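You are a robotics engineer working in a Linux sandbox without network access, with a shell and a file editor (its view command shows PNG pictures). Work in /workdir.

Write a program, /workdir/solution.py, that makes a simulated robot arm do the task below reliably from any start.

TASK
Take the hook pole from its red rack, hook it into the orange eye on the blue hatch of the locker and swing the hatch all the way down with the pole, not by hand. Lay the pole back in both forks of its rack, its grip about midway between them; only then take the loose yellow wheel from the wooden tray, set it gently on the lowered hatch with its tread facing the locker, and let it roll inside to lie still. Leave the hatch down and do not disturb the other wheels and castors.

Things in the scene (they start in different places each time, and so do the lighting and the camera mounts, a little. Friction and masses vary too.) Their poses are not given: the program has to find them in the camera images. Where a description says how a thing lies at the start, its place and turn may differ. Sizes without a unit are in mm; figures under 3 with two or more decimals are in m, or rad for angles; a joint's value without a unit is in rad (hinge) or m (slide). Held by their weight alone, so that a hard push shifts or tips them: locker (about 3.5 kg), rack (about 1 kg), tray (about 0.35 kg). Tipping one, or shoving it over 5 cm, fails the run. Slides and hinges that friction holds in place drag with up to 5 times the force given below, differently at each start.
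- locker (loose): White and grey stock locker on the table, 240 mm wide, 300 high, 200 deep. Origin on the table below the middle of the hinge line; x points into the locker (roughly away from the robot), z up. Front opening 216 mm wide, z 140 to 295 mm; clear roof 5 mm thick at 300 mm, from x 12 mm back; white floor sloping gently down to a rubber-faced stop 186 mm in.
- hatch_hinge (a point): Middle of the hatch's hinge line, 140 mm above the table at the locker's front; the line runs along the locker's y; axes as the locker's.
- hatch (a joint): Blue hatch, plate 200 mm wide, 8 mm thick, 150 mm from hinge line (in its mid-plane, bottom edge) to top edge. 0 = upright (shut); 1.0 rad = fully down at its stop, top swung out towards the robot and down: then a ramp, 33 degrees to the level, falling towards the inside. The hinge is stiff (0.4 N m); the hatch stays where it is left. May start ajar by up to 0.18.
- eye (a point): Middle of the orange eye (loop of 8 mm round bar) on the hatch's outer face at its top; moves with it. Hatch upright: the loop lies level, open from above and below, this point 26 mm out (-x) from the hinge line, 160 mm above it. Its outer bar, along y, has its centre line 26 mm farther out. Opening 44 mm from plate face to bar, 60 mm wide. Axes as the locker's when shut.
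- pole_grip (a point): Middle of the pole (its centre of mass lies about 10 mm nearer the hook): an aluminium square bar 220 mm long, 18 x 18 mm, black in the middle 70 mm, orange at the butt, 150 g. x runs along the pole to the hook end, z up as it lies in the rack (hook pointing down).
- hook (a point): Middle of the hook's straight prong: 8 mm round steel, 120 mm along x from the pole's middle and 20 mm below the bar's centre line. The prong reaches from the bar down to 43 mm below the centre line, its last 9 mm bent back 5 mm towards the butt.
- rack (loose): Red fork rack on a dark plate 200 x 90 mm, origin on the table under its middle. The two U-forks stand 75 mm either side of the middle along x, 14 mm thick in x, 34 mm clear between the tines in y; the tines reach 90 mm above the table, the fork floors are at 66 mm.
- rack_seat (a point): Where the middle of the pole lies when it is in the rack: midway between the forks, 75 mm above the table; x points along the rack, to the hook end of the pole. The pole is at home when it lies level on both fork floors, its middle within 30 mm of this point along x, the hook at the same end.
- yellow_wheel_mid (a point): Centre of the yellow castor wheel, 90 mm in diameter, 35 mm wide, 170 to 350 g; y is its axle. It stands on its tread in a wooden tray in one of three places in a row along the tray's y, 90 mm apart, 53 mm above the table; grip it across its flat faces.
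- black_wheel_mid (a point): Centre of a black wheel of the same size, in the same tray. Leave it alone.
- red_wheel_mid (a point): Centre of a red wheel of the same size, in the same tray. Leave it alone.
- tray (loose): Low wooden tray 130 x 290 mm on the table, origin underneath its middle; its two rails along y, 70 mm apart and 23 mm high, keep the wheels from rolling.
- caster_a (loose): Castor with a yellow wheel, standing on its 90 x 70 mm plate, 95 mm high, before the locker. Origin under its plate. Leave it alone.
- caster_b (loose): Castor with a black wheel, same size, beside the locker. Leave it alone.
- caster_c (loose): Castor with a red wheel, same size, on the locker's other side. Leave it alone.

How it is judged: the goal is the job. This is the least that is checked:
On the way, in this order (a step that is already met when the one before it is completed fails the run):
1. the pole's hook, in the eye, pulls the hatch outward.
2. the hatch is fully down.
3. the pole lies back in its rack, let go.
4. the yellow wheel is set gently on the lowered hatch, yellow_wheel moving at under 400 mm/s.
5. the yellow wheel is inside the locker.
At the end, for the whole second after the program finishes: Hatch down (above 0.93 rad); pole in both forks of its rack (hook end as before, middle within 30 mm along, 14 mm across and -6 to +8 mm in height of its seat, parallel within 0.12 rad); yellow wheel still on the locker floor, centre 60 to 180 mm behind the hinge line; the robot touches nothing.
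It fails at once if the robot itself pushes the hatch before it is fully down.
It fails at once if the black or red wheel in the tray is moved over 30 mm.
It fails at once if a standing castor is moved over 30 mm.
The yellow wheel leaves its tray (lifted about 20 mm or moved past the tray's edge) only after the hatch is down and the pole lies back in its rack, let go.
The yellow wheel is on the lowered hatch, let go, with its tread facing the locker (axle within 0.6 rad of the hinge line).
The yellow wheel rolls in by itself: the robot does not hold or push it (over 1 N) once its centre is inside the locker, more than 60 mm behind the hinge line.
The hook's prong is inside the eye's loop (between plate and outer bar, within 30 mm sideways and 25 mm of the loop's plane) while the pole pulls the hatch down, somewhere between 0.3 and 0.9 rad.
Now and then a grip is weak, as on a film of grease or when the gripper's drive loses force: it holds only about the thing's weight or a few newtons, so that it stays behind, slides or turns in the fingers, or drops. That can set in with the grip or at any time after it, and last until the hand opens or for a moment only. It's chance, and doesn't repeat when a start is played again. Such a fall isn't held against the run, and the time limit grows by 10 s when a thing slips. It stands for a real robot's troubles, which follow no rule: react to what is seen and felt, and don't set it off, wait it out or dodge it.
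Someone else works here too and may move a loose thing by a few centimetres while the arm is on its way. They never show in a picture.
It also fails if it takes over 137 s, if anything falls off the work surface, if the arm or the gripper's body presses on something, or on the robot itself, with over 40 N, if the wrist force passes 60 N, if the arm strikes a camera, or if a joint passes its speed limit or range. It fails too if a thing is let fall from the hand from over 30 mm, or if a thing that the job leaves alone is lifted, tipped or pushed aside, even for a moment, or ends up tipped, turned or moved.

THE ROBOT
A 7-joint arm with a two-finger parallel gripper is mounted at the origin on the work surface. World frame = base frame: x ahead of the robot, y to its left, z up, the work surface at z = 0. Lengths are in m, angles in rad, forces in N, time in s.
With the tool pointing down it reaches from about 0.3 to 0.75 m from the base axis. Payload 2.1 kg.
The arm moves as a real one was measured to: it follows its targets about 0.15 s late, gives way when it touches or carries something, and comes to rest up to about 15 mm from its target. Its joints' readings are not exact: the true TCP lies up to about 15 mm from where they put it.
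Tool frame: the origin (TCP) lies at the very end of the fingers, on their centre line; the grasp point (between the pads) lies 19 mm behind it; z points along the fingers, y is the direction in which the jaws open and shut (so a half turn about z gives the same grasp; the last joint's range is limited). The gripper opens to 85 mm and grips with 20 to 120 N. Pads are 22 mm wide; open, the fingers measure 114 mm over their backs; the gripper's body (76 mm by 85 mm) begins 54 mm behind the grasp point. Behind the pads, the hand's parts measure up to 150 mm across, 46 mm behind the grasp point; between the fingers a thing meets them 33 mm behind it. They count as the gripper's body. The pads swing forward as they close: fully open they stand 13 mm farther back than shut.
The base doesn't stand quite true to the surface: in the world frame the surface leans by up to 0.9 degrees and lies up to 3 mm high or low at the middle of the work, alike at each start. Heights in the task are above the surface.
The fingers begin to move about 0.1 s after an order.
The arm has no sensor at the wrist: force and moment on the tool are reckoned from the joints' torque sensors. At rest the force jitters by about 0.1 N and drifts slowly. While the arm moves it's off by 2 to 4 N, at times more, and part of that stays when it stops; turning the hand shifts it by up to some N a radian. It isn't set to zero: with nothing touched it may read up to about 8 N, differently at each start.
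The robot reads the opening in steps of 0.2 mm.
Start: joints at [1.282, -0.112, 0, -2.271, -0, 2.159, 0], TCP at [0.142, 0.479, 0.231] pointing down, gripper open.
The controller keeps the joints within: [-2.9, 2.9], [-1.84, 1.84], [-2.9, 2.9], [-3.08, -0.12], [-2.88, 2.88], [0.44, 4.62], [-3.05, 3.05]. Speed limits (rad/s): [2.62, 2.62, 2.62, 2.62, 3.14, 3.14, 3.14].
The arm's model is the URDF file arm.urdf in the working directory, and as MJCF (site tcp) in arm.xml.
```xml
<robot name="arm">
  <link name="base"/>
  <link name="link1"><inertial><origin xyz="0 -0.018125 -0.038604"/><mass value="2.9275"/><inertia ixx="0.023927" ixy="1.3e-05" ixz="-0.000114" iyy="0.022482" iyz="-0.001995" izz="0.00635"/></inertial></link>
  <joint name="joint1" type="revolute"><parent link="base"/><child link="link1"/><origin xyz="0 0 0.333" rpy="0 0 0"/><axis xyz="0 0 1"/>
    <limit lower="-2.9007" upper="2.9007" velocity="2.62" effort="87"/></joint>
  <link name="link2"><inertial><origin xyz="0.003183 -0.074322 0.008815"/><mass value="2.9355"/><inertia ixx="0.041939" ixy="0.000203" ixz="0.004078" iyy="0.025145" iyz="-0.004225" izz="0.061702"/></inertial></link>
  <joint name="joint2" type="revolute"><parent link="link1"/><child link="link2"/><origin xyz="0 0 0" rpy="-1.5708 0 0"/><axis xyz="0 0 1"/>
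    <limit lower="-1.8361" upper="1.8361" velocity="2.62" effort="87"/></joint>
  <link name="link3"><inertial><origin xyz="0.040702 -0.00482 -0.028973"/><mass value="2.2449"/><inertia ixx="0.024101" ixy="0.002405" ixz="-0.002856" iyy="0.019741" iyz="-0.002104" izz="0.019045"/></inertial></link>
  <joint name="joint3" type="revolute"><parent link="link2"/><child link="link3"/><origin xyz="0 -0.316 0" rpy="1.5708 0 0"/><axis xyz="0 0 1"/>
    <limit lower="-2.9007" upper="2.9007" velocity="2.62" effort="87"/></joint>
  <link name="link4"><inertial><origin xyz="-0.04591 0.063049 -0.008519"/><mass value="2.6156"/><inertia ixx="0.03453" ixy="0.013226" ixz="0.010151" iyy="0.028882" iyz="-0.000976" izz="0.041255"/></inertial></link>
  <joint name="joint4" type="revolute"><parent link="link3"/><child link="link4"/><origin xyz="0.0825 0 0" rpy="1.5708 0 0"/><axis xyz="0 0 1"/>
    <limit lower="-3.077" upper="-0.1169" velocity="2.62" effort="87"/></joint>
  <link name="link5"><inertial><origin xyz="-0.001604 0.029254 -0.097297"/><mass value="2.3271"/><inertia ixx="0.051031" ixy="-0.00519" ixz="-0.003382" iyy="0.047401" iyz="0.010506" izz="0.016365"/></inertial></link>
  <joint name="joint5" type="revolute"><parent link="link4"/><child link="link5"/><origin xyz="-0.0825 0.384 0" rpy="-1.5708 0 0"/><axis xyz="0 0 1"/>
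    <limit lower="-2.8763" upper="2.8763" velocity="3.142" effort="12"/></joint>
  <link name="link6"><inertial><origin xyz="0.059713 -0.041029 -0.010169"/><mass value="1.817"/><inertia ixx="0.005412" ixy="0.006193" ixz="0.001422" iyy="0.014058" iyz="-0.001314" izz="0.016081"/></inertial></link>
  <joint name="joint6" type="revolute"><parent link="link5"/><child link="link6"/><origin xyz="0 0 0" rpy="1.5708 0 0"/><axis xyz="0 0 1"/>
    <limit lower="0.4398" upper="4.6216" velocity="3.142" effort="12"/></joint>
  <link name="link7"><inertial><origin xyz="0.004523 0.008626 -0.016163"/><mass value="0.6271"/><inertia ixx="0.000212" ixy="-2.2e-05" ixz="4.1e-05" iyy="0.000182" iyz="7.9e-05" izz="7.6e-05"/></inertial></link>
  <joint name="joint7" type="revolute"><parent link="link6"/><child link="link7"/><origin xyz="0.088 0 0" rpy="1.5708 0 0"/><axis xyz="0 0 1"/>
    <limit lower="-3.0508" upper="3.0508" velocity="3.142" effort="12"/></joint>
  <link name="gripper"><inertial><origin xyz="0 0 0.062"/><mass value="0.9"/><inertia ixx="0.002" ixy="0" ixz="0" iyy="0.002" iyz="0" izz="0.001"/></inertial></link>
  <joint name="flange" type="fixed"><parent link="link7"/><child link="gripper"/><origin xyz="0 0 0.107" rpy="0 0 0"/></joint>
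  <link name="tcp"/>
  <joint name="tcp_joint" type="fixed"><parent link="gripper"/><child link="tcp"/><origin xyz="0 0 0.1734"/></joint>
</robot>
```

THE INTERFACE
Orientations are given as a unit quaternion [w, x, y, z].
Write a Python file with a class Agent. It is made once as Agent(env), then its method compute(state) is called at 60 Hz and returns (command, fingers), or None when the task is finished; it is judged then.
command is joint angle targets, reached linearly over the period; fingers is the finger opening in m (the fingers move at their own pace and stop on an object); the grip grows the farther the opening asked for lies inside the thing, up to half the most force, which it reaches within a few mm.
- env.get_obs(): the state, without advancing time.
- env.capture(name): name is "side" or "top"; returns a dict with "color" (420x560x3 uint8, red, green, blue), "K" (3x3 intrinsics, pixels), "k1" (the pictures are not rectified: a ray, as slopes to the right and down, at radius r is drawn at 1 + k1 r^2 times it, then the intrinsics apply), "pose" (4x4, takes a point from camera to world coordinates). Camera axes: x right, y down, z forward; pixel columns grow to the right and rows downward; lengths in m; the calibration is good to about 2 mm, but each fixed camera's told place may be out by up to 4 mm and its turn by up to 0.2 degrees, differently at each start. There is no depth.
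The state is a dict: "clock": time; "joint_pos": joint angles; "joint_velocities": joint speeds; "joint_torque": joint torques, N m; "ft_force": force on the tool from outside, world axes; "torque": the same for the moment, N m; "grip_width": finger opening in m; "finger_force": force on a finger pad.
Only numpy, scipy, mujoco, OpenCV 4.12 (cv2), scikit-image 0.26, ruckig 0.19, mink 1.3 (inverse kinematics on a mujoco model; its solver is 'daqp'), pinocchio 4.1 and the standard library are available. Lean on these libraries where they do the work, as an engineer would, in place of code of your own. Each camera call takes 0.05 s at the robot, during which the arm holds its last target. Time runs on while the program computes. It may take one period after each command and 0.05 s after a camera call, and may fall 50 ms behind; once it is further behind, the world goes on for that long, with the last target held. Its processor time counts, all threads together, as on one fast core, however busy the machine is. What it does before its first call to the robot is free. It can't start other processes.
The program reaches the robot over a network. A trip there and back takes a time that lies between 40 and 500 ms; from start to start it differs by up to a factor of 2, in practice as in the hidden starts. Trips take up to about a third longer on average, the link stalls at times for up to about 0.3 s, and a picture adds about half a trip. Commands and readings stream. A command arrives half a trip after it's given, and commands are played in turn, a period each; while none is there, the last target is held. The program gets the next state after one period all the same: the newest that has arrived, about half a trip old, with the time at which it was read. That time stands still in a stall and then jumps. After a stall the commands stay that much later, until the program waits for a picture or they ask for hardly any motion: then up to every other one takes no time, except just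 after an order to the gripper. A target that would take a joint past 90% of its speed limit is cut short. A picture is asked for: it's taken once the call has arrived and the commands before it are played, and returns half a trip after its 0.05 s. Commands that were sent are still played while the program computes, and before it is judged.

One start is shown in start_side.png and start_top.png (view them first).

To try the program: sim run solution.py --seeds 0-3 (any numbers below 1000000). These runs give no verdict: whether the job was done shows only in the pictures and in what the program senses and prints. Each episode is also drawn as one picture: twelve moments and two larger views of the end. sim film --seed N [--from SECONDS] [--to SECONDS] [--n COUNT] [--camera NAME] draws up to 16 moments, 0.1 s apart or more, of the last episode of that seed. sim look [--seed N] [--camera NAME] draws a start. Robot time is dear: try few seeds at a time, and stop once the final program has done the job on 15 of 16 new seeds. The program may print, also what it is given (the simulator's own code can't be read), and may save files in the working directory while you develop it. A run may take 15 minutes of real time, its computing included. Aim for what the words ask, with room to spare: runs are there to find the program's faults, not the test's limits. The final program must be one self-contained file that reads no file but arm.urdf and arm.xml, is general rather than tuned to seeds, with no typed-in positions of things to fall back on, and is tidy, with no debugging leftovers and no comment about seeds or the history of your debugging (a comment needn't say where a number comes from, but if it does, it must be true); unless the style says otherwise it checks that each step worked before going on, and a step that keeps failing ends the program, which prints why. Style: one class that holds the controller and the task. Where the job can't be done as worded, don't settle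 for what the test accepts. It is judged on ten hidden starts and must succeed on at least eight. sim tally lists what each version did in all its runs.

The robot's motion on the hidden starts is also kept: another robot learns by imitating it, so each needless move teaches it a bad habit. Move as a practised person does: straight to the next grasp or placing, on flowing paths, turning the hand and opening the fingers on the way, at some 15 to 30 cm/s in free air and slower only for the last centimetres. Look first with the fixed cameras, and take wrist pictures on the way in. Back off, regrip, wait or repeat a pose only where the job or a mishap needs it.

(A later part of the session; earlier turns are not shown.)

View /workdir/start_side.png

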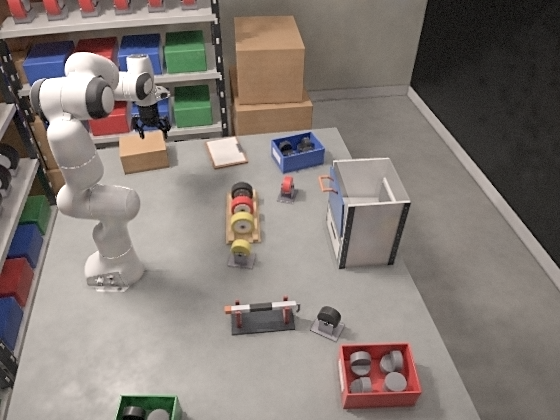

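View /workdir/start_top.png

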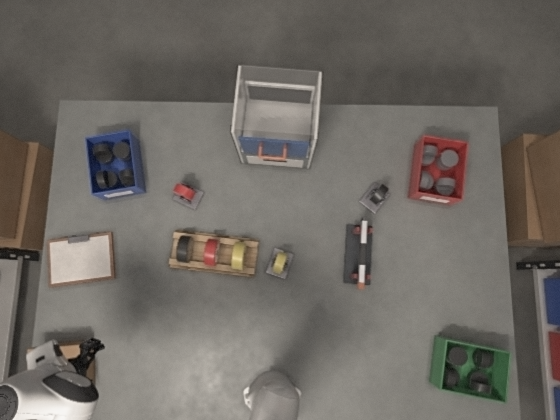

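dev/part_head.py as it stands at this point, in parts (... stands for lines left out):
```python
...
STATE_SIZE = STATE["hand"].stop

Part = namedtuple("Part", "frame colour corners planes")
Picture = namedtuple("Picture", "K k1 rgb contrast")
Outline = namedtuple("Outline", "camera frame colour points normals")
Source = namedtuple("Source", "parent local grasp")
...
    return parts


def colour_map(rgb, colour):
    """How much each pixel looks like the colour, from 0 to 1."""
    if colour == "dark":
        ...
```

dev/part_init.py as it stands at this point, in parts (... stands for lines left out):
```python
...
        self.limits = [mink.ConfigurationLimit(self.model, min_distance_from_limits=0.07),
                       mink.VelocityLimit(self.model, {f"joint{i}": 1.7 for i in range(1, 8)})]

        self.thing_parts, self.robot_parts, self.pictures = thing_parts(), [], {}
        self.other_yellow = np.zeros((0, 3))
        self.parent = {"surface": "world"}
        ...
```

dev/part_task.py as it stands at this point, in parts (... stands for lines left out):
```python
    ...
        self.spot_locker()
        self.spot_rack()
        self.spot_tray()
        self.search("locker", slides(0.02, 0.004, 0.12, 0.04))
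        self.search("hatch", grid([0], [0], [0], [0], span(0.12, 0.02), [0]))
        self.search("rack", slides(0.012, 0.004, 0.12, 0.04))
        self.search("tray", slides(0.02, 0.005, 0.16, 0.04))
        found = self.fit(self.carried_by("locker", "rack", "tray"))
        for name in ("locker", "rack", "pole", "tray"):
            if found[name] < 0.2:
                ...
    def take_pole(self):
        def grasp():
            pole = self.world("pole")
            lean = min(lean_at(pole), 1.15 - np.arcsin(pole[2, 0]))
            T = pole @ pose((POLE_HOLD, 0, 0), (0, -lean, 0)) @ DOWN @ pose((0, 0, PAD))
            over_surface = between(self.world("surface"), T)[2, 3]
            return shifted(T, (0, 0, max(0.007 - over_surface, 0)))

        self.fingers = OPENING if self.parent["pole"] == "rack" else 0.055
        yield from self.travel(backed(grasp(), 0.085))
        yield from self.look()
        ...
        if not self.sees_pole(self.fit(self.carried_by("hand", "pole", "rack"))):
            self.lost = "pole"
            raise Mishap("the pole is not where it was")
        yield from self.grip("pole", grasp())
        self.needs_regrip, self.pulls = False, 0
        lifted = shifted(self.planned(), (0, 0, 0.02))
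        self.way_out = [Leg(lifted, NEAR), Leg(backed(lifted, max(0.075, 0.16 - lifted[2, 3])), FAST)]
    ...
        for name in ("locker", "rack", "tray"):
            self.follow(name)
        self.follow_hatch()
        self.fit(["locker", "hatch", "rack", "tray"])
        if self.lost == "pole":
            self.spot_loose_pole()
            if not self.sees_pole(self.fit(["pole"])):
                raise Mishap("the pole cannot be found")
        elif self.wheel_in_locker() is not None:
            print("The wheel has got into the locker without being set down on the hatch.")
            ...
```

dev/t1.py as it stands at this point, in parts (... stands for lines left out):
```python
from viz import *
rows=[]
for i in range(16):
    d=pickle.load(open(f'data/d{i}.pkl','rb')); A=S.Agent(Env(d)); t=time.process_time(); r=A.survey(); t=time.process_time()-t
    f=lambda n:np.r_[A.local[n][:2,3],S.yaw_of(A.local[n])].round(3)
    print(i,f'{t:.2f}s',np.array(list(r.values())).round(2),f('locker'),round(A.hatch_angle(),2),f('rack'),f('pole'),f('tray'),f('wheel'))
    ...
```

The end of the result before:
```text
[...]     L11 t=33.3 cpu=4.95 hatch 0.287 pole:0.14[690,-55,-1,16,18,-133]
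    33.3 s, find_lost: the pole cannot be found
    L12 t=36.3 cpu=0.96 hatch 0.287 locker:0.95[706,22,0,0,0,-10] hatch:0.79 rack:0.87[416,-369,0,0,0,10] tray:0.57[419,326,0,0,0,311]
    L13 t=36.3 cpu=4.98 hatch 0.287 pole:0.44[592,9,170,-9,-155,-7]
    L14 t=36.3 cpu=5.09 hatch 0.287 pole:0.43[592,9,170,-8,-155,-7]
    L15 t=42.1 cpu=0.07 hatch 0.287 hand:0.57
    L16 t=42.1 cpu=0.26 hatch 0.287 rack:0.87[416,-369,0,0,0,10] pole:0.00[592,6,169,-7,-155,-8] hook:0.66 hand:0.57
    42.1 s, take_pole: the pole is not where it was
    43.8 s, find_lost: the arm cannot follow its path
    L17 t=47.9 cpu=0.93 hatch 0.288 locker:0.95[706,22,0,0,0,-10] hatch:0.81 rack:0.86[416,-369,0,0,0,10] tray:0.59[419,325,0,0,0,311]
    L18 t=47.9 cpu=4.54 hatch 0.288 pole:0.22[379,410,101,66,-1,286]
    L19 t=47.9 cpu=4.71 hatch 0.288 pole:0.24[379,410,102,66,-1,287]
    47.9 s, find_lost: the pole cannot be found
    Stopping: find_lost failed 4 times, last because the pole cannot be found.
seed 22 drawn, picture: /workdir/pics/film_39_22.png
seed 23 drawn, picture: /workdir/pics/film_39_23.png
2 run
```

```bash
cd /workdir; cat > dev/v2.py <<'E'
from viz import *
ims=[]
for a in sys.argv[1:]:
    seed,k,*n=a.split(':'); n=n[0] if n else 'pole'; log,looks=pickle.load(open(f'data/run{seed}.pkl','rb')); d=looks[int(k)]; A=S.Agent(Env(d)); A.__dict__.update(d['after']); A.shoot([c for c in S.CAMERAS if c in d])
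    ims.append(np.vstack([draw(A,d,c,A.world(n)[:3,3],[n,'hook'],half=60,z=4) if c in d else np.zeros((480,480,3),np.uint8) for c in S.CAMERAS]))
cv2.imwrite('/tmp/v.png',np.hstack(ims))
E
python dev/v2.py 21:5 22:6 22:9 23:6; python - <<'E'
import pickle,cv2,numpy as np
d=pickle.load(open('data/run20.pkl','rb'))[1][0]; pickle.dump({k:d[k] for k in('top','side','st')},open('data/d16.pkl','wb'))
cv2.imwrite('/tmp/z.png',cv2.resize(np.hstack([d['top']['color'][80:330,130:450],d['side']['color'][130:380,150:470]])[...,::-1],None,fx=3,fy=3))
E
for s in 21 22 23; do cp data/run$s.pkl data/keep$s.pkl; done
```

View /tmp/z.png

View /tmp/v.png

View /workdir/pics/film_39_23.png

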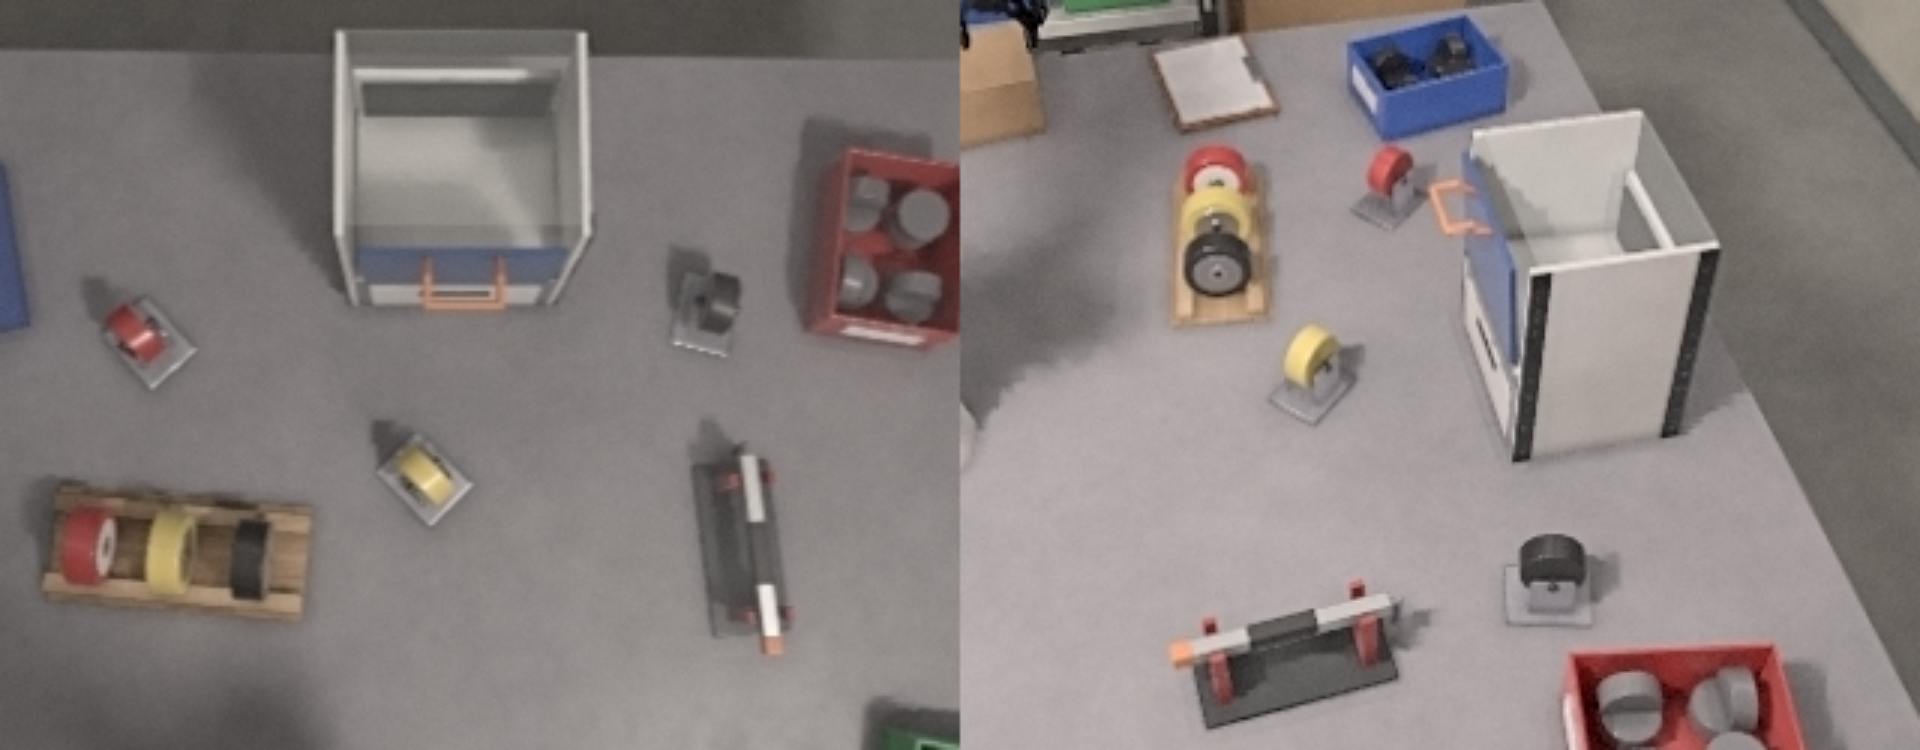

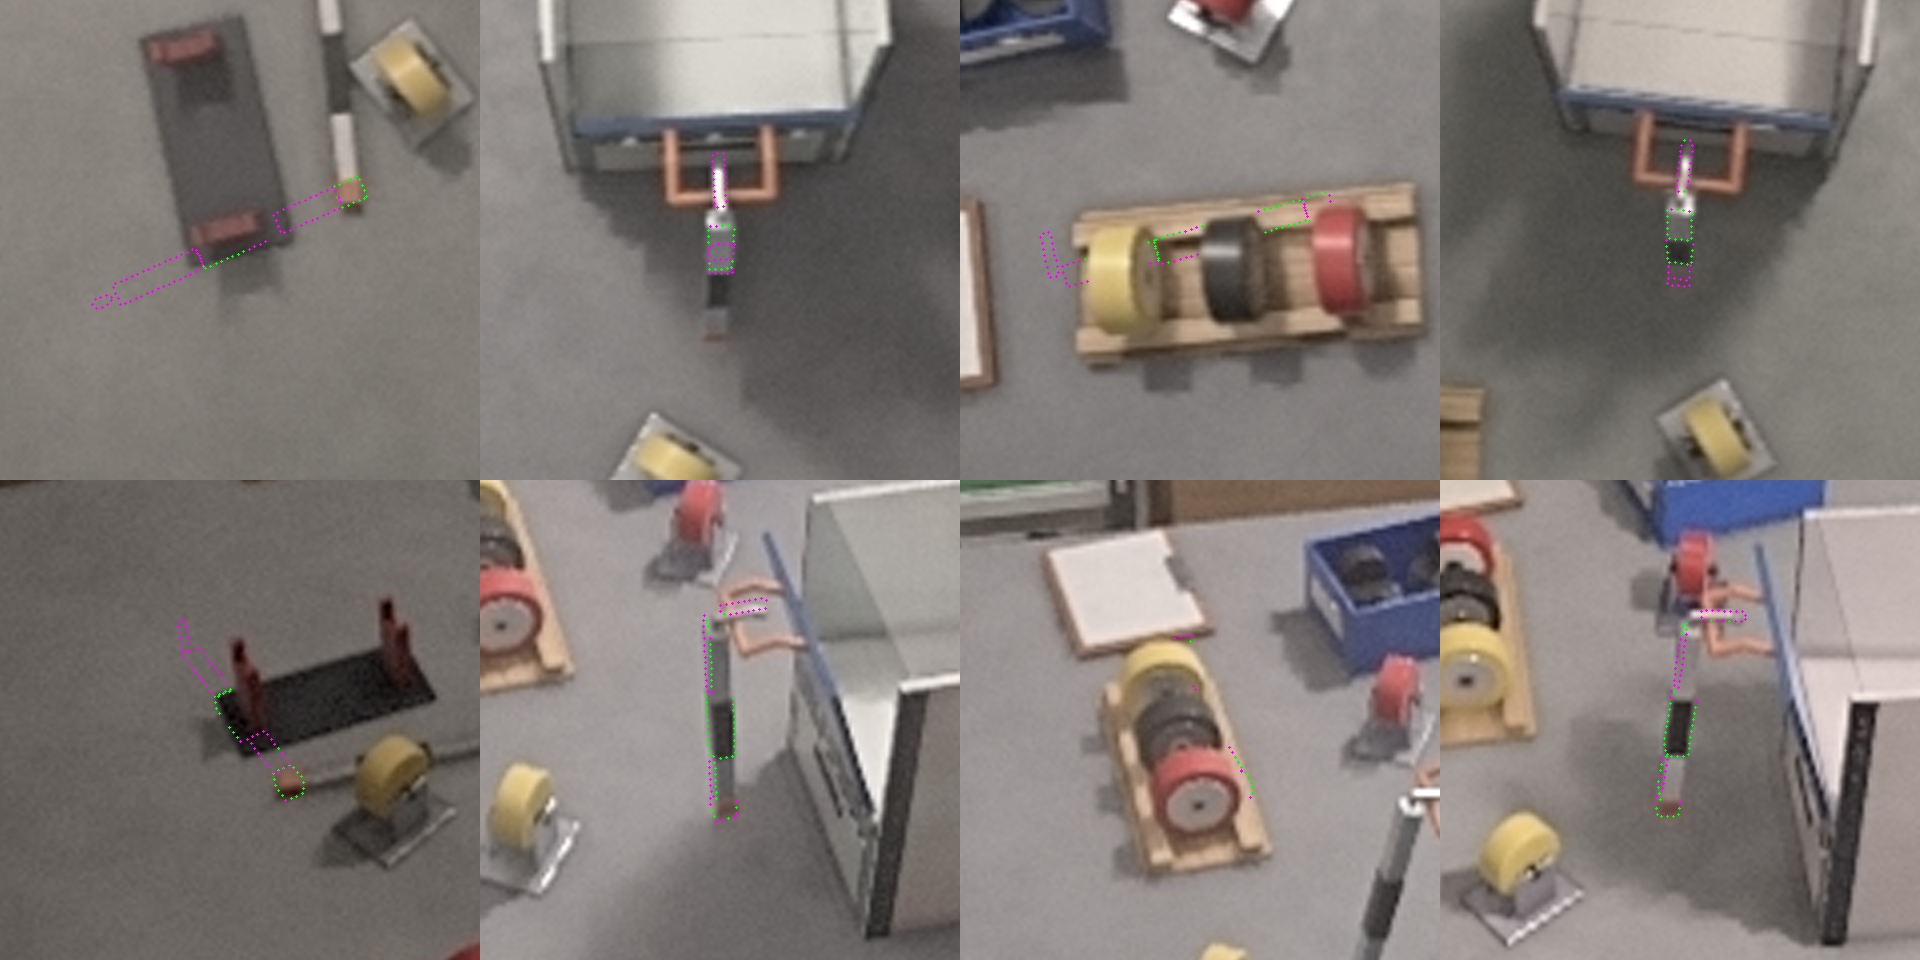

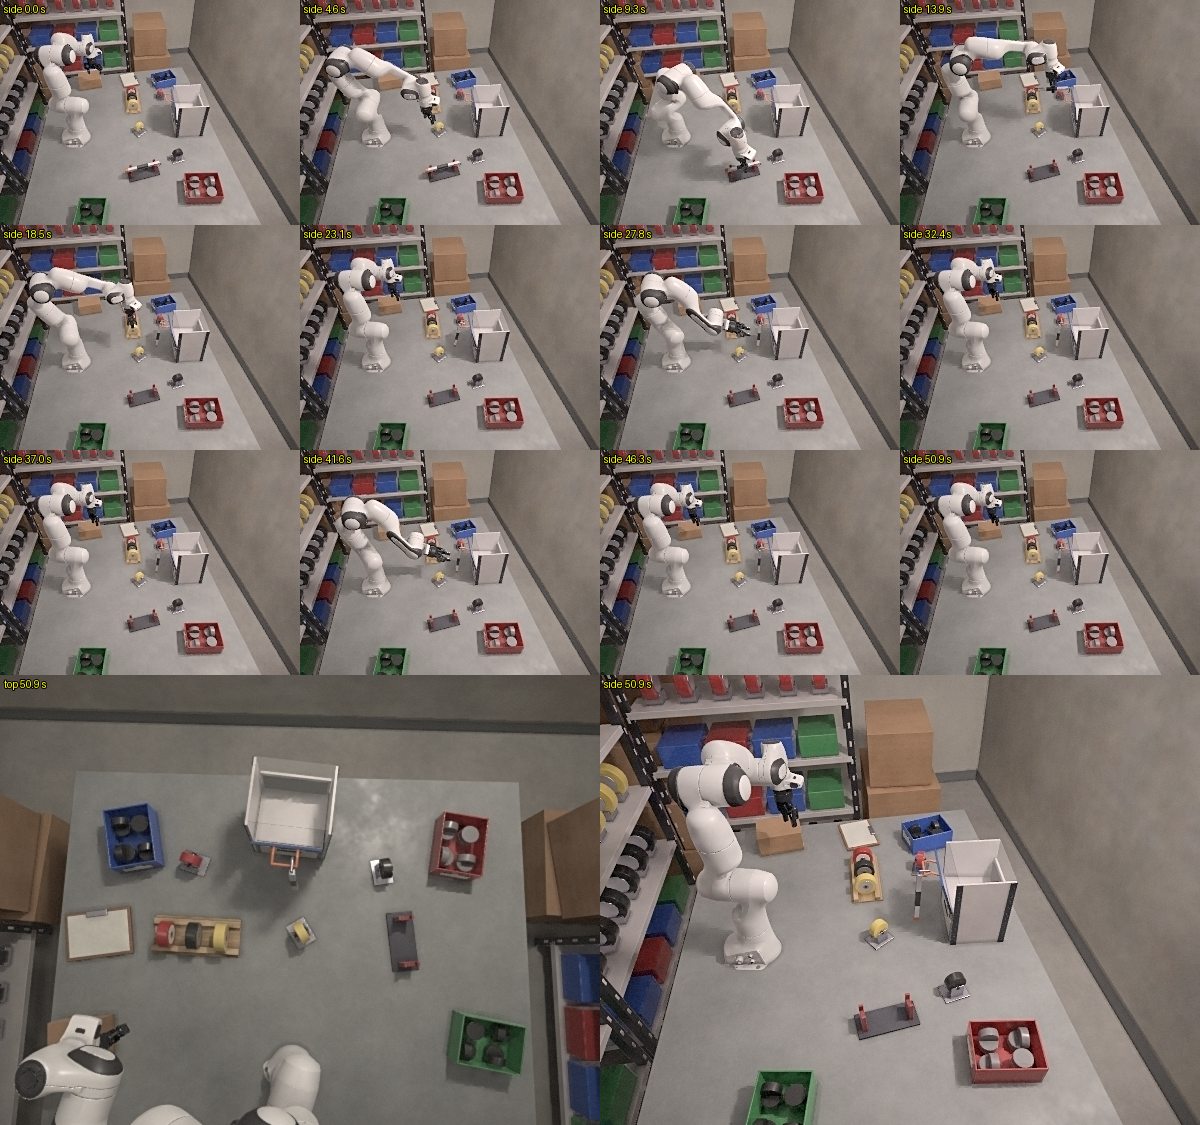

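```bash
cd /workdir; python - <<'E'
import sys; sys.path.insert(0,'/workdir/dev')
from sub import *
S='dev/part_see.py'; T='dev/part_task.py'; H='dev/part_head.py'
cut(H,'def colour_map',None,'')
open(H,'a').write('')
sub(H,('"K k1 rgb contrast"','"K k1 rgb contrast likeness"'))
sub(S,('rgb, contrast)\n','rgb, contrast, {})\n            self.first_pictures.setdefault(camera, rgb)\n'),
('    def project(','''    def likeness(self, camera, colour):
        """How much each pixel looks like a colour, from 0 to 1; "new" is what has changed since the start."""
        rgb, known = self.pictures[camera].rgb, self.pictures[camera].likeness
        if colour not in known:
            if colour == "dark":
                known[colour] = np.clip((0.8 - rgb.mean(2)) * 4, 0, 1)
            elif colour == "new":
                change = rgb - self.first_pictures[camera]
                known[colour] = np.clip(np.abs(change - cv2.medianBlur(change[::4, ::4], 5).repeat(4, 0).repeat(4, 1)).max(2) * 6 - 0.4, 0, 1)
            else:
                log = np.log(rgb + 0.08)
                a, b = log[..., 0] - log[..., 1], log[..., 1] - log[..., 2]
                hue, tolerance = np.radians(HUES[colour]).astype(np.float32)
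                known[colour] = np.clip(np.hypot(a, b) * 6 - 0.5, 0, 1) * np.exp(-((np.arctan2(b, a) - hue) / tolerance) ** 2)
        return known[colour]

    def project('''),
('colour_map(self.pictures[o.camera].rgb, colour)','self.likeness(o.camera, colour)'),
('''        self.local[name] = max(results, key=lambda result: result[0])[1]
''','''        score, self.local[name] = max(results, key=lambda result: result[0])
        return score
'''),('keep the best."""','keep the best; returns its score."""'))
cut(S,'    def points_in(','    def wheel_in_locker','''    def points_in(self, colours, heights):
        """Where the top picture's pixels that have all of some colours would lie at each of some heights."""
        rows, columns = np.nonzero(np.all([self.likeness("top", colour)[::2, ::2] > 0.4 for colour in colours], axis=0))
        if not len(rows):
            return np.zeros((0, 3))
        pixels = 2.0 * np.c_[columns, rows][::1 + len(rows) * len(heights) // 1500]
        return np.concatenate([self.on_level(pixels, height) for height in heights])

    def spot(self, marks, yaws, pitches=(0,), anchors=None):
        """The few likeliest poses on the surface of a thing with given marks, (colour, point, weight) each.

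        The first mark is tried at every anchor: unless given, wherever the top picture has its colour."""
        key, origin, _ = marks[0]
        anchors = self.points_in([key], [origin[2]]) if anchors is None else anchors
        if not len(anchors):
            raise Mishap(f"nothing {key} is in sight")
        turns = Rotation.from_euler("ZY", grid(yaws, pitches))
        score = np.zeros((len(anchors), len(turns)))
        for camera, (colour, point, weight) in itertools.product(CAMERAS, marks):
            points = apply(self.local["surface"], anchors[:, None] + turns.apply(np.subtract(point, origin)))
            score += weight * sample(self.likeness(camera, colour), self.project(camera, points))
        places, poses = anchors[:, None] - turns.apply(origin), []
        for _ in range(3):
            i, k = np.unravel_index(score.argmax(), score.shape)
            poses.append(pose(places[i, k], turns[k].as_rotvec()))
            score[np.linalg.norm(places - places[i, k], axis=2) < 0.03] = -np.inf
        return poses

    def spot_locker(self):
        ajar = pose((0, 0, HINGE_HEIGHT), (0, -0.09, 0))
        marks = [("orange", apply(ajar, (x, y, 0.16)), 1) for x, y in ((-0.052, 0), (-0.035, -0.034), (-0.035, 0.034))]
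        marks += [("blue", apply(ajar, (0, y, 0.135)), 1) for y in (-0.09, 0, 0.09)]
        self.put("locker", "surface", np.eye(4), (0.01, 0.01, 0, 0, 0, 0.05))
        self.put("hatch", "locker", ajar, (0, 0, 0, 0, 0.1, 0))
        self.choose("locker", self.spot(marks, span(1.0, 0.07)), slides(0.024, 0.006, 0.16, 0.04))
        self.search("hatch", tilts(0.12, 0.02))

    def spot_rack(self):
        marks = [("orange", (-0.1, 0, 0.08), 3), ("dark", (0, 0, 0.08), 2)]
        marks += [("red", (x, y, 0.085), 1) for x in (-0.075, 0.075) for y in (-0.022, 0.022)]
        marks += [(colour, (x, 0, 0.084), -1.5) for x in (-0.055, 0.055) for colour in ("dark", "red", "wood")]
        self.put("rack", "surface", np.eye(4), (0.01, 0.01, 0, 0, 0, 0.05))
        self.put("pole", "rack", pose((0, 0, SEAT_HEIGHT)), (0.01, 0.005, 0, 0, 0, 0.03))
        self.parent["hook"], self.local["hook"] = "pole", np.eye(4)
        self.choose("rack", self.spot(marks, span(np.pi, 0.1)), slides(0.015, 0.005, 0.12, 0.04))

    def spot_tray(self):
        def lay_out(tray, slot):
            self.put("tray", "surface", tray, (0.01, 0.01, 0, 0, 0, 0.05))
            tops = {y: self.project("top", apply(self.world("tray"), [(0, y, 0.095)])) for y in SLOTS if y != slot}
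            black, red = sorted(tops, key=lambda y: sample(self.pictures["top"].contrast["red"], tops[y])[0])
            for name, y in (("wheel", slot), ("red wheel", red), ("black wheel", black)):
                self.put(name, "tray", pose((0, y, WHEEL_HEIGHT)), (0.002, 0.005, 0, 0, 0, 0.03))

        results = []
        for slot in SLOTS[1:]:    # the tray is the same both ways round
            marks = [("yellow", (x, slot, 0.095), 2) for x in (0, -0.02, 0.02)]
            marks += [("wood", (x, y, 0.02), 1) for x in (-0.05, 0.05) for y in (-0.135, -0.045, 0.045, 0.135)]
            for tray in self.spot(marks, span(np.pi, 0.1))[:2]:
                lay_out(tray, slot)
                results.append((self.search("tray", slides(0.02, 0.005, 0.15, 0.05))[1], self.local["tray"], slot))
        lay_out(*max(results, key=lambda result: result[0])[1:])
        yellow, top = self.points_in(["yellow"], [0.085]), apply(self.local["tray"] @ self.local["wheel"], (0, 0, 0.032))
        self.other_yellow = yellow[np.linalg.norm(yellow - top, axis=1) > 0.065]

    def hanging_pole(self, across, swing=(0, 0, 0)):
        """The pose in the locker's frame of the pole hanging by its prong from the eye's bar."""
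        bar = apply(self.local["hatch"], EYE_BAR + (0, across, 0))
        return pose(bar, swing) @ pose(turn=(0, -1.46, 0)) @ pose(-CROOK)

    def spot_hanging_pole(self):
        """Whether the pole hangs in the eye. It goes on swinging there, so it is placed where it would come to rest."""
        if self.hatch_angle() > 0.65:
            return False
        dark, orange = self.likeness("side", "dark") * self.likeness("side", "new"), self.likeness("side", "orange")
        marks = np.array([(x, 0, 0) for x in (-0.1, -0.028, 0, 0.028, -0.043, 0.043)])
        options = grid(span(0.024, 0.004), span(0.1, 0.05), span(0.45, 0.03))
        points = [apply(self.hanging_pole(across, (sideways, swing, 0)), marks) for across, sideways, swing in options]
        pixels = self.project("side", apply(self.world("locker"), np.array(points)))
        score = sample(orange, pixels)[:, 0] + sample(dark, pixels)[:, 1:] @ (0.33, 0.33, 0.33, -0.2, -0.2)
        if score.max() < 1.0:
            return False
        self.put("pole", "locker", self.hanging_pole(options[score.argmax(), 0]), np.zeros(6))
        self.local["hook"] = np.eye(4)
        return True

    def spot_lying_pole(self):
        """Find the pole on the surface or on whatever it fell on, and which way its prong points."""
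        marks = [("orange", (-0.1, 0, 0), 3)] + [("dark", (x, 0, 0), 0.7) for x in (-0.025, 0.025)]
        marks += [("new", (x, 0, 0), 1) for x in (-0.07, -0.025, 0.025, 0.06, 0.095)]
        marks += [("dark", (x, 0, 0), -0.7) for x in (-0.06, 0.06)]
        anchors = self.points_in(["orange", "new"], np.arange(0.01, 0.125, 0.01))
        starts = [self.local["rack"] @ pose((0, 0, SEAT_HEIGHT))]
        if len(anchors):
            starts += self.spot(marks, span(np.pi, 0.07), span(0.6, 0.12), anchors)
            starts += [pose((*T[:2, 3], 0.009), (0, 0, yaw_of(T))) for T in starts[1:]]
        self.put("pole", "surface", starts[0], (0.01, 0.01, 0.01, 0, 0.1, 0.1))
        self.local["hook"] = np.eye(4)
        self.choose("pole", starts, grid(span(0.01, 0.005), span(0.01, 0.005), span(0.01, 0.005), [0], span(0.08, 0.08), span(0.06, 0.06)))
        self.fit(["pole"])

        def prong_score(roll):
            prong = apply(self.world("pole") @ roll, [(0.119, 0, -z) for z in np.arange(0.016, 0.042, 0.004)])
            under_surface = apply(np.linalg.inv(self.local["surface"]), prong[-1])[2] < -0.01
            return -1 if under_surface else sum(sample(self.likeness(c, "new"), self.project(c, prong)).sum() for c in CAMERAS)

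        if not self.pole_is_home():
            self.local["hook"] = max((pose(turn=(k * np.pi / 2, 0, 0)) for k in range(4)), key=prong_score)

    def spot_loose_wheel(self):
        """Find the wheel standing on its tread, leaving out whatever else was yellow at the start."""
        anchors = self.points_in(["yellow"], [0.09])
        if len(self.other_yellow):
            anchors = anchors[cdist(anchors, self.other_yellow).min(1) > 0.035]
        marks = [("yellow", (WHEEL_RADIUS * np.sin(a), y, WHEEL_RADIUS * np.cos(a)), 1)
                 for a in (0, -0.5, 0.5, -1, 1) for y in (0, -0.01, 0.01)]
        starts = self.spot(marks, span(np.pi / 2, 0.1), anchors=anchors)
        self.put("wheel", "surface", starts[0], (0.01, 0.01, 0.005, 0, 0, 0.1))
        self.choose("wheel", starts, slides(0.012, 0.004, 0.3, 0.1))
        self.fit(["wheel"])

''')
sub(S,('self.points_in("yellow", [0.19])','self.points_in(["yellow"], [0.19])'),('''(0.1, 0.38, 0.66, 0.94)],
                    grid([0], [0], [0], [0], span(0.14, 0.02), [0]))''','(0.1, 0.38, 0.66, 0.94)], tilts(0.14, 0.02))'))
sub(H,('def box(','''def tilts(reach, step):
    return grid([0], [0], [0], [0], span(reach, step), [0])


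def box('''))
sub('dev/part_init.py',('self.thing_parts, self.robot_parts, self.pictures = thing_parts(), [], {}','self.thing_parts, self.robot_parts = thing_parts(), []\n        self.pictures, self.first_pictures = {}, {}'))
cut(T,'        self.search("locker", slides','        found = self.fit(self.carried_by("locker", "rack"','')
cut(T,'        self.fingers = OPENING if','        yield from self.grip("pole"','''        support = self.parent["pole"]
        self.fingers = {"rack": OPENING, "locker": 0.085, "surface": 0.042}[support]
        yield from self.travel(backed(grasp(), {"rack": 0.085, "locker": 0.065, "surface": 0.11}[support]))
        yield from self.look()
        self.fit(["hand"], coarse=(9, 6, 4))
        if support == "locker":
            self.follow("locker")
            self.fit(["locker", "hatch"])
            in_sight = self.spot_hanging_pole()
        else:
            if support == "rack":
                self.follow("rack")
                self.search("pole", grid(span(0.04, 0.004), span(0.008, 0.004), [0], [0], [0], span(0.08, 0.04)), 0.1)
            self.loosen("pole", (0.003, 0.002, 0, 0, 0, 0.01))
            in_sight = self.sees_pole(self.fit(self.carried_by("hand", "pole", "rack")))
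        if not in_sight:
            self.lost = "pole"
            raise Mishap("the pole is not where it was")
''')
sub(T,('1.15 - np.arcsin','0.95 - np.arcsin'),
('self.needs_regrip, self.pulls = False, 0','self.needs_regrip, self.pulls = support == "locker", 0'),
('''            self.spot_loose_pole()
            if not self.sees_pole(self.fit(["pole"])):
                raise Mishap("the pole cannot be found")''','''            if not self.spot_hanging_pole():
                self.spot_lying_pole()
                if not self.sees_pole(self.fit(["pole"])):
                    raise Mishap("the pole cannot be found")'''),
('''        self.fit(["locker", "hatch", "rack", "tray"])
''','''        self.fit(["locker", "hatch", "rack", "tray"])
'''))
E
sh dev/build.sh; sim run dev/probe.py --seeds 100-123 | grep -c ran; cd data; i=17; for f in $(ls s1*.pkl | sort); do mv $f d$i.pkl; i=$((i+1)); done; cd ..
cat > dev/t1.py <<'E'
from viz import *
import glob
from multiprocessing import Pool
def one(i):
    d=pickle.load(open(f'data/d{i}.pkl','rb')); A=S.Agent(Env(d)); t=time.process_time()
    try: list(A.survey())
    except S.Mishap as m: return f'{i} {m}'
    t=time.process_time()-t; r=A.fit(['locker','hatch','rack','pole','tray','wheel','red wheel','black wheel'])
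    f=lambda n:np.r_[A.local[n][:2,3],S.yaw_of(A.local[n])].round(2)
    return ' '.join(map(str,(i,f'{t:.2f}s',np.array(list(r.values())).round(2),f('locker'),round(A.hatch_angle(),2),f('rack'),(A.local['pole'][:2,3]*1e3).round(),f('tray'),(A.local['wheel'][:2,3]*1e3).round(),round(float(A.shows('wheel','yellow')),2),round(float(A.shows('pole','orange')),2))))
with Pool(4) as p: print('\n'.join(p.map(one,range(len(glob.glob('data/d*.pkl'))))))
E
OMP_NUM_THREADS=1 python dev/t1.py
cat > dev/t8.py <<'E'
from viz import *
ims=[]
for a in sys.argv[1:]:
    f,k=a.split(':'); log,looks=pickle.load(open(f'data/{f}.pkl','rb')); E=Env(looks[0]); A=S.Agent(E); A.shoot(); d=E.d=looks[int(k)]; A.__dict__.update(d['after']); A.shoot(); t=time.process_time()
    h=A.spot_hanging_pole()
    if not h: A.spot_lying_pole(); r=A.fit(['pole']); print(r,A.shows('pole','orange'),A.hook_roll(),end=' ')
    print(a,h,A.local['pole'][:3,3],S.turn_of(A.local['pole']),time.process_time()-t)
    ims.append(np.vstack([draw(A,d,c,A.world('pole')[:3,3],['pole','hook'],half=60,z=4) for c in S.CAMERAS]))
cv2.imwrite('/tmp/v.png',np.hstack(ims[:4]))
E
python dev/t8.py keep21:3 keep22:4 keep23:4 keep23:9 keep22:7 keep22:14 keep22:17 keep22:20 keep23:7 keep23:12 keep23:15 keep23:17
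```

View /tmp/v.png

```text
24
0 1.92s [0.98 0.92 0.71 0.98 0.7  0.66 0.69 0.89] [0.73 0.02 0.11] 0.06 [ 0.49 -0.34  0.02] [-3.  0.] [ 0.49  0.37 -0.07] [-1. 89.] 0.76 0.87
1 2.25s [0.94 0.76 0.64 0.98 0.75 0.68 0.54 0.8 ] [ 0.68  0.05 -0.12] 0.15 [0.37 0.37 0.02] [3. 0.] [ 0.42 -0.34 -0.12] [-0. 89.] 0.54 0.63
2 1.72s [0.99 0.69 0.87 0.98 0.85 0.42 0.68 0.82] [ 0.69  0.08 -0.1 ] 0.11 [ 0.36 -0.38 -0.11] [-2.  1.] [ 0.45  0.36 -2.9 ] [ 1. 90.] 0.49 0.82
3 2.09s [0.99 0.91 0.68 0.89 0.9  0.58 0.54 0.96] [ 0.73 -0.04 -0.1 ] 0.11 [0.5  0.19 0.18] [ 7. -1.] [ 0.45 -0.18 -3.08] [1. 1.] 0.44 0.76
4 1.78s [0.94 0.75 0.7  0.86 0.67 0.36 0.74 0.75] [ 0.7  -0.13  0.02] 0.02 [0.35 0.36 0.11] [4. 0.] [ 0.39 -0.18 -3.11] [0. 1.] 0.44 0.86
5 1.80s [0.93 0.89 0.5  0.98 0.73 0.55 0.66 0.81] [ 0.73  0.15 -0.06] 0.01 [ 0.33  0.38 -0.23] [6. 0.] [ 0.54 -0.3   0.15] [ 1. 89.] 0.56 0.54
6 1.76s [0.99 0.81 0.75 0.96 0.73 0.61 0.72 0.9 ] [ 0.72 -0.04 -0.03] 0.19 [ 0.37 -0.22  0.09] [ 5. -0.] [ 0.34  0.34 -2.91] [-0. -0.] 0.5 0.83
7 1.92s [0.98 0.77 0.83 0.96 0.69 0.54 0.66 0.78] [ 0.71  0.02 -0.07] 0.06 [ 0.45 -0.28  0.15] [ 0. -0.] [ 0.43  0.27 -0.11] [-1.  0.] 0.6 0.77
8 1.94s [0.88 0.8  0.87 0.95 0.8  0.65 0.67 0.82] [0.66 0.11 0.07] 0.16 [ 0.43  0.22 -0.2 ] [ 5. -1.] [ 0.45 -0.27 -3.12] [-1. 91.] 0.59 0.86
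9 1.75s [0.94 0.77 0.6  0.98 0.62 0.45 0.65 0.81] [ 0.69 -0.12  0.06] 0.14 [ 0.51 -0.22 -0.24] [8. 0.] [ 0.38  0.36 -3.02] [ 0. 90.] 0.3 0.79
10 1.96s [0.98 0.84 0.36 0.83 0.66 0.56 0.47 0.89] [ 0.75  0.01 -0.09] 0.09 [ 0.41  0.32 -0.04] [ 5. -0.] [ 0.39 -0.19 -2.92] [ 0. 91.] 0.7 0.63
11 2.26s [0.97 0.86 0.45 0.83 0.74 0.71 0.63 0.8 ] [ 0.66 -0.1  -0.11] 0.04 [0.38 0.37 0.23] [-6.  0.] [ 0.36 -0.22  3.09] [-1.  1.] 0.71 0.73
12 1.95s [0.98 0.77 0.58 0.98 0.62 0.48 0.69 0.74] [ 0.64  0.04 -0.06] 0.02 [0.41 0.29 0.2 ] [ 5. -0.] [ 0.38 -0.26  2.97] [-0. 91.] 0.49 0.74
13 1.94s [0.78 0.72 0.85 1.   0.55 0.74 0.65 0.81] [ 0.67  0.17 -0.08] 0.07 [ 0.46 -0.27  0.2 ] [-2. -1.] [0.39 0.23 0.01] [ 1. 89.] 0.69 0.88
14 2.10s [0.98 0.7  0.77 0.92 0.55 0.54 0.75 0.87] [0.67 0.08 0.08] 0.11 [ 0.39 -0.17 -0.01] [-2. -0.] [0.46 0.24 3.14] [ 0. 88.] 0.62 0.9
15 2.14s [0.91 0.73 0.89 0.89 0.75 0.66 0.69 0.74] [ 0.64  0.02 -0.11] 0.1 [ 0.4   0.22 -0.02] [-8. -1.] [ 0.45 -0.24 -3.03] [ 0. 92.] 0.66 0.83
16 1.80s [0.97 0.86 0.73 0.95 0.56 0.75 0.75 0.79] [ 0.69 -0.04  0.01] 0.08 [ 0.4  -0.38  0.1 ] [-7. -1.] [ 0.39  0.27 -0.1 ] [ 0. -0.] 0.77 0.53
17 1.95s [0.9  0.81 0.85 0.9  0.69 0.6  0.74 0.85] [0.68 0.02 0.02] 0.06 [ 0.49 -0.33  0.23] [ 6. -0.] [0.53 0.19 2.94] [-1. 89.] 0.59 0.87
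18 1.70s [0.96 0.82 0.83 0.96 0.69 0.59 0.68 0.87] [0.71 0.08 0.09] 0.16 [ 0.36 -0.38  0.1 ] [-3.  0.] [0.52 0.19 3.06] [ 1. -1.] 0.8 0.63
19 1.81s [0.88 0.79 0.79 0.9  0.56 0.64 0.66 0.85] [ 0.66  0.03 -0.05] 0.12 [ 0.4  -0.25  0.25] [ 7. -0.] [ 0.57  0.28 -3.11] [-2. 89.] 0.75 0.79
20 1.98s [0.98 0.84 0.79 0.96 0.69 0.63 0.68 0.69] [ 0.67 -0.09 -0.11] 0.19 [ 0.45 -0.23  0.09] [2. 0.] [0.48 0.26 0.03] [-1. 90.] 0.74 0.82
21 1.75s [0.88 0.8  0.92 0.87 0.85 0.83 0.76 0.92] [ 0.72 -0.02 -0.09] 0.07 [0.36 0.29 0.07] [-4. -1.] [ 0.51 -0.17  0.27] [ 0. 88.] 0.92 0.83
22 1.76s [0.99 0.73 0.7  0.9  0.78 0.62 0.56 0.82] [ 0.74  0.06 -0.  ] 0.07 [0.49 0.32 0.05] [-3.  0.] [ 0.51 -0.38 -0.04] [-1. 88.] 0.47 0.83
23 1.79s [0.99 0.9  0.73 0.92 0.81 0.53 0.71 0.9 ] [ 0.71 -0.06  0.05] 0.1 [ 0.54  0.18 -0.17] [ 4. -0.] [ 0.48 -0.33 -0.29] [-0. -0.] 0.65 0.83
24 1.65s [0.22 0.48 0.71 0.94 0.7  0.5  0.49 0.7 ] [ 0.72 -0.05  0.17] 0.09 [ 0.32 -0.3  -0.09] [-3.  1.] [0.48 0.2  0.03] [-0. 89.] 0.48 0.69
25 1.70s [0.97 0.76 0.74 0.92 0.74 0.59 0.68 0.9 ] [ 0.74 -0.08 -0.04] 0.04 [ 0.45  0.31 -0.03] [8. 0.] [ 0.49 -0.38  2.87] [-1. 91.] 0.72 0.86
26 0.99s [0.89 0.73 0.83 0.85 0.76 0.72 0.74 0.81] [ 0.65  0.1  -0.04] 0.11 [ 0.52 -0.17  0.02] [ 4. -0.] [ 0.32  0.3  -2.8 ] [ 1. -0.] 0.71 0.85
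27 1.81s [0.87 0.71 0.88 0.88 0.75 0.79 0.69 0.79] [ 0.7   0.08 -0.  ] 0.05 [ 0.51  0.21 -0.2 ] [-0. -1.] [ 0.44 -0.22 -0.03] [ 0. 89.] 0.71 0.89
28 1.48s [0.94 0.86 0.83 0.95 0.67 0.49 0.76 0.88] [ 0.7  -0.16  0.04] 0.15 [ 0.37 -0.34 -0.12] [-2. -1.] [ 0.48  0.36 -3.08] [ 0. 90.] 0.36 0.82
29 1.20s [0.96 0.74 0.59 0.81 0.74 0.65 0.64 0.85] [ 0.67  0.05 -0.12] 0.01 [ 0.42  0.32 -0.1 ] [8. 0.] [ 0.43 -0.31  0.09] [-0. -0.] 0.5 0.86
30 1.60s [0.98 0.87 0.76 0.95 0.63 0.51 0.74 0.89] [ 0.62 -0.11  0.03] 0.09 [ 0.45 -0.38 -0.23] [-4. -0.] [0.37 0.33 0.12] [ 2. 90.] 0.56 0.81
31 1.68s [0.91 0.76 0.67 0.95 0.63 0.68 0.65 0.87] [ 0.71 -0.11  0.05] 0.11 [ 0.41 -0.24  0.2 ] [-3.  1.] [0.52 0.19 2.96] [ 0. 90.] 0.81 0.86
32 0.96s [0.97 0.74 0.61 0.88 0.76 0.56 0.55 0.8 ] [0.74 0.08 0.07] 0.0 [ 0.35  0.24 -0.14] [-1. -0.] [ 0.42 -0.3  -0.08] [-0. 89.] 0.65 0.85
33 2.09s [0.98 0.78 0.64 0.97 0.52 0.31 0.7  0.8 ] [0.6  0.05 0.1 ] 0.1 [ 0.51  0.29 -0.1 ] [-8. -0.] [ 0.38 -0.39  3.02] [-0. -1.] 0.35 0.71
34 1.30s [0.89 0.75 0.84 0.97 0.66 0.6  0.74 0.85] [ 0.65 -0.14 -0.04] 0.1 [ 0.41 -0.21 -0.16] [ 6. -0.] [ 0.43  0.3  -3.07] [ 0. 89.] 0.48 0.88
35 1.27s [0.96 0.78 0.73 0.93 0.66 0.13 0.89 0.74] [ 0.68 -0.03 -0.07] 0.11 [ 0.46  0.4  -0.04] [-0.  0.] [ 0.42 -0.19 -3.1 ] [0. 2.] 0.29 0.82
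36 0.90s [0.99 0.86 0.82 0.96 0.71 0.64 0.71 0.93] [ 0.76 -0.04 -0.09] 0.14 [ 0.36 -0.27  0.03] [ 2. -1.] [0.5  0.26 2.94] [ 0. 89.] 0.66 0.87
37 1.17s [0.93 0.76 0.73 0.98 0.59 0.51 0.74 0.82] [ 0.67 -0.04  0.04] 0.11 [ 0.48 -0.28  0.24] [ 1. -0.] [0.45 0.25 2.99] [-0. -1.] 0.55 0.79
38 1.73s [0.99 0.73 0.79 0.97 0.77 0.51 0.72 0.84] [ 0.65  0.   -0.07] 0.15 [ 0.36 -0.21  0.2 ] [5. 0.] [ 0.38  0.32 -2.87] [ 1. -0.] 0.46 0.89
39 0.99s [0.97 0.77 0.63 0.91 0.78 0.64 0.65 0.85] [0.73 0.04 0.02] 0.1 [ 0.4   0.23 -0.15] [ 6. -1.] [ 0.33 -0.34  2.93] [-0.  1.] 0.64 0.84
40 1.33s [0.95 0.76 0.74 0.87 0.69 0.5  0.79 0.85] [ 0.71 -0.16 -0.08] 0.04 [0.43 0.35 0.16] [4. 0.] [ 0.34 -0.31  2.98] [-0. 91.] 0.59 0.89
{'pole': np.float64(0.7747747747747747)} 0.8043312 1.5707963267948963 keep21:3 False [0.4675 0.0768 0.0085] [-0.0009  0.0262  0.1022] 1.86777422
keep22:4 True [-0.1222 -0.008   0.1676] [ 0.   -1.46  0.  ] 0.29324137899999947
keep23:4 True [-0.1206 -0.008   0.1687] [ 0.   -1.46  0.  ] 0.2710285049999994
keep23:9 True [-0.1204 -0.02    0.1689] [ 0.   -1.46  0.  ] 0.2998996139999992
keep22:7 True [-0.1222 -0.008   0.1677] [ 0.   -1.46  0.  ] 0.3316529259999994
keep22:14 True [-0.1219 -0.012   0.1678] [ 0.   -1.46  0.  ] 0.2965404869999997
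keep22:17 True [-0.1218 -0.012   0.1679] [ 0.   -1.46  0.  ] 0.3089109370000003
keep22:20 True [-0.1219 -0.012   0.1679] [ 0.   -1.46  0.  ] 0.2898671120000005
keep23:7 True [-0.1206 -0.008   0.1688] [ 0.   -1.46  0.  ] 0.29702098299999946
keep23:12 True [-0.1205 -0.024   0.1688] [ 0.   -1.46  0.  ] 0.3132606829999993
keep23:15 True [-0.1205 -0.024   0.1688] [ 0.   -1.46  0.  ] 0.30886584699999986
keep23:17 True [-0.1206 -0.024   0.1688] [ 0.   -1.46  0.  ] 0.30071766999999916
```

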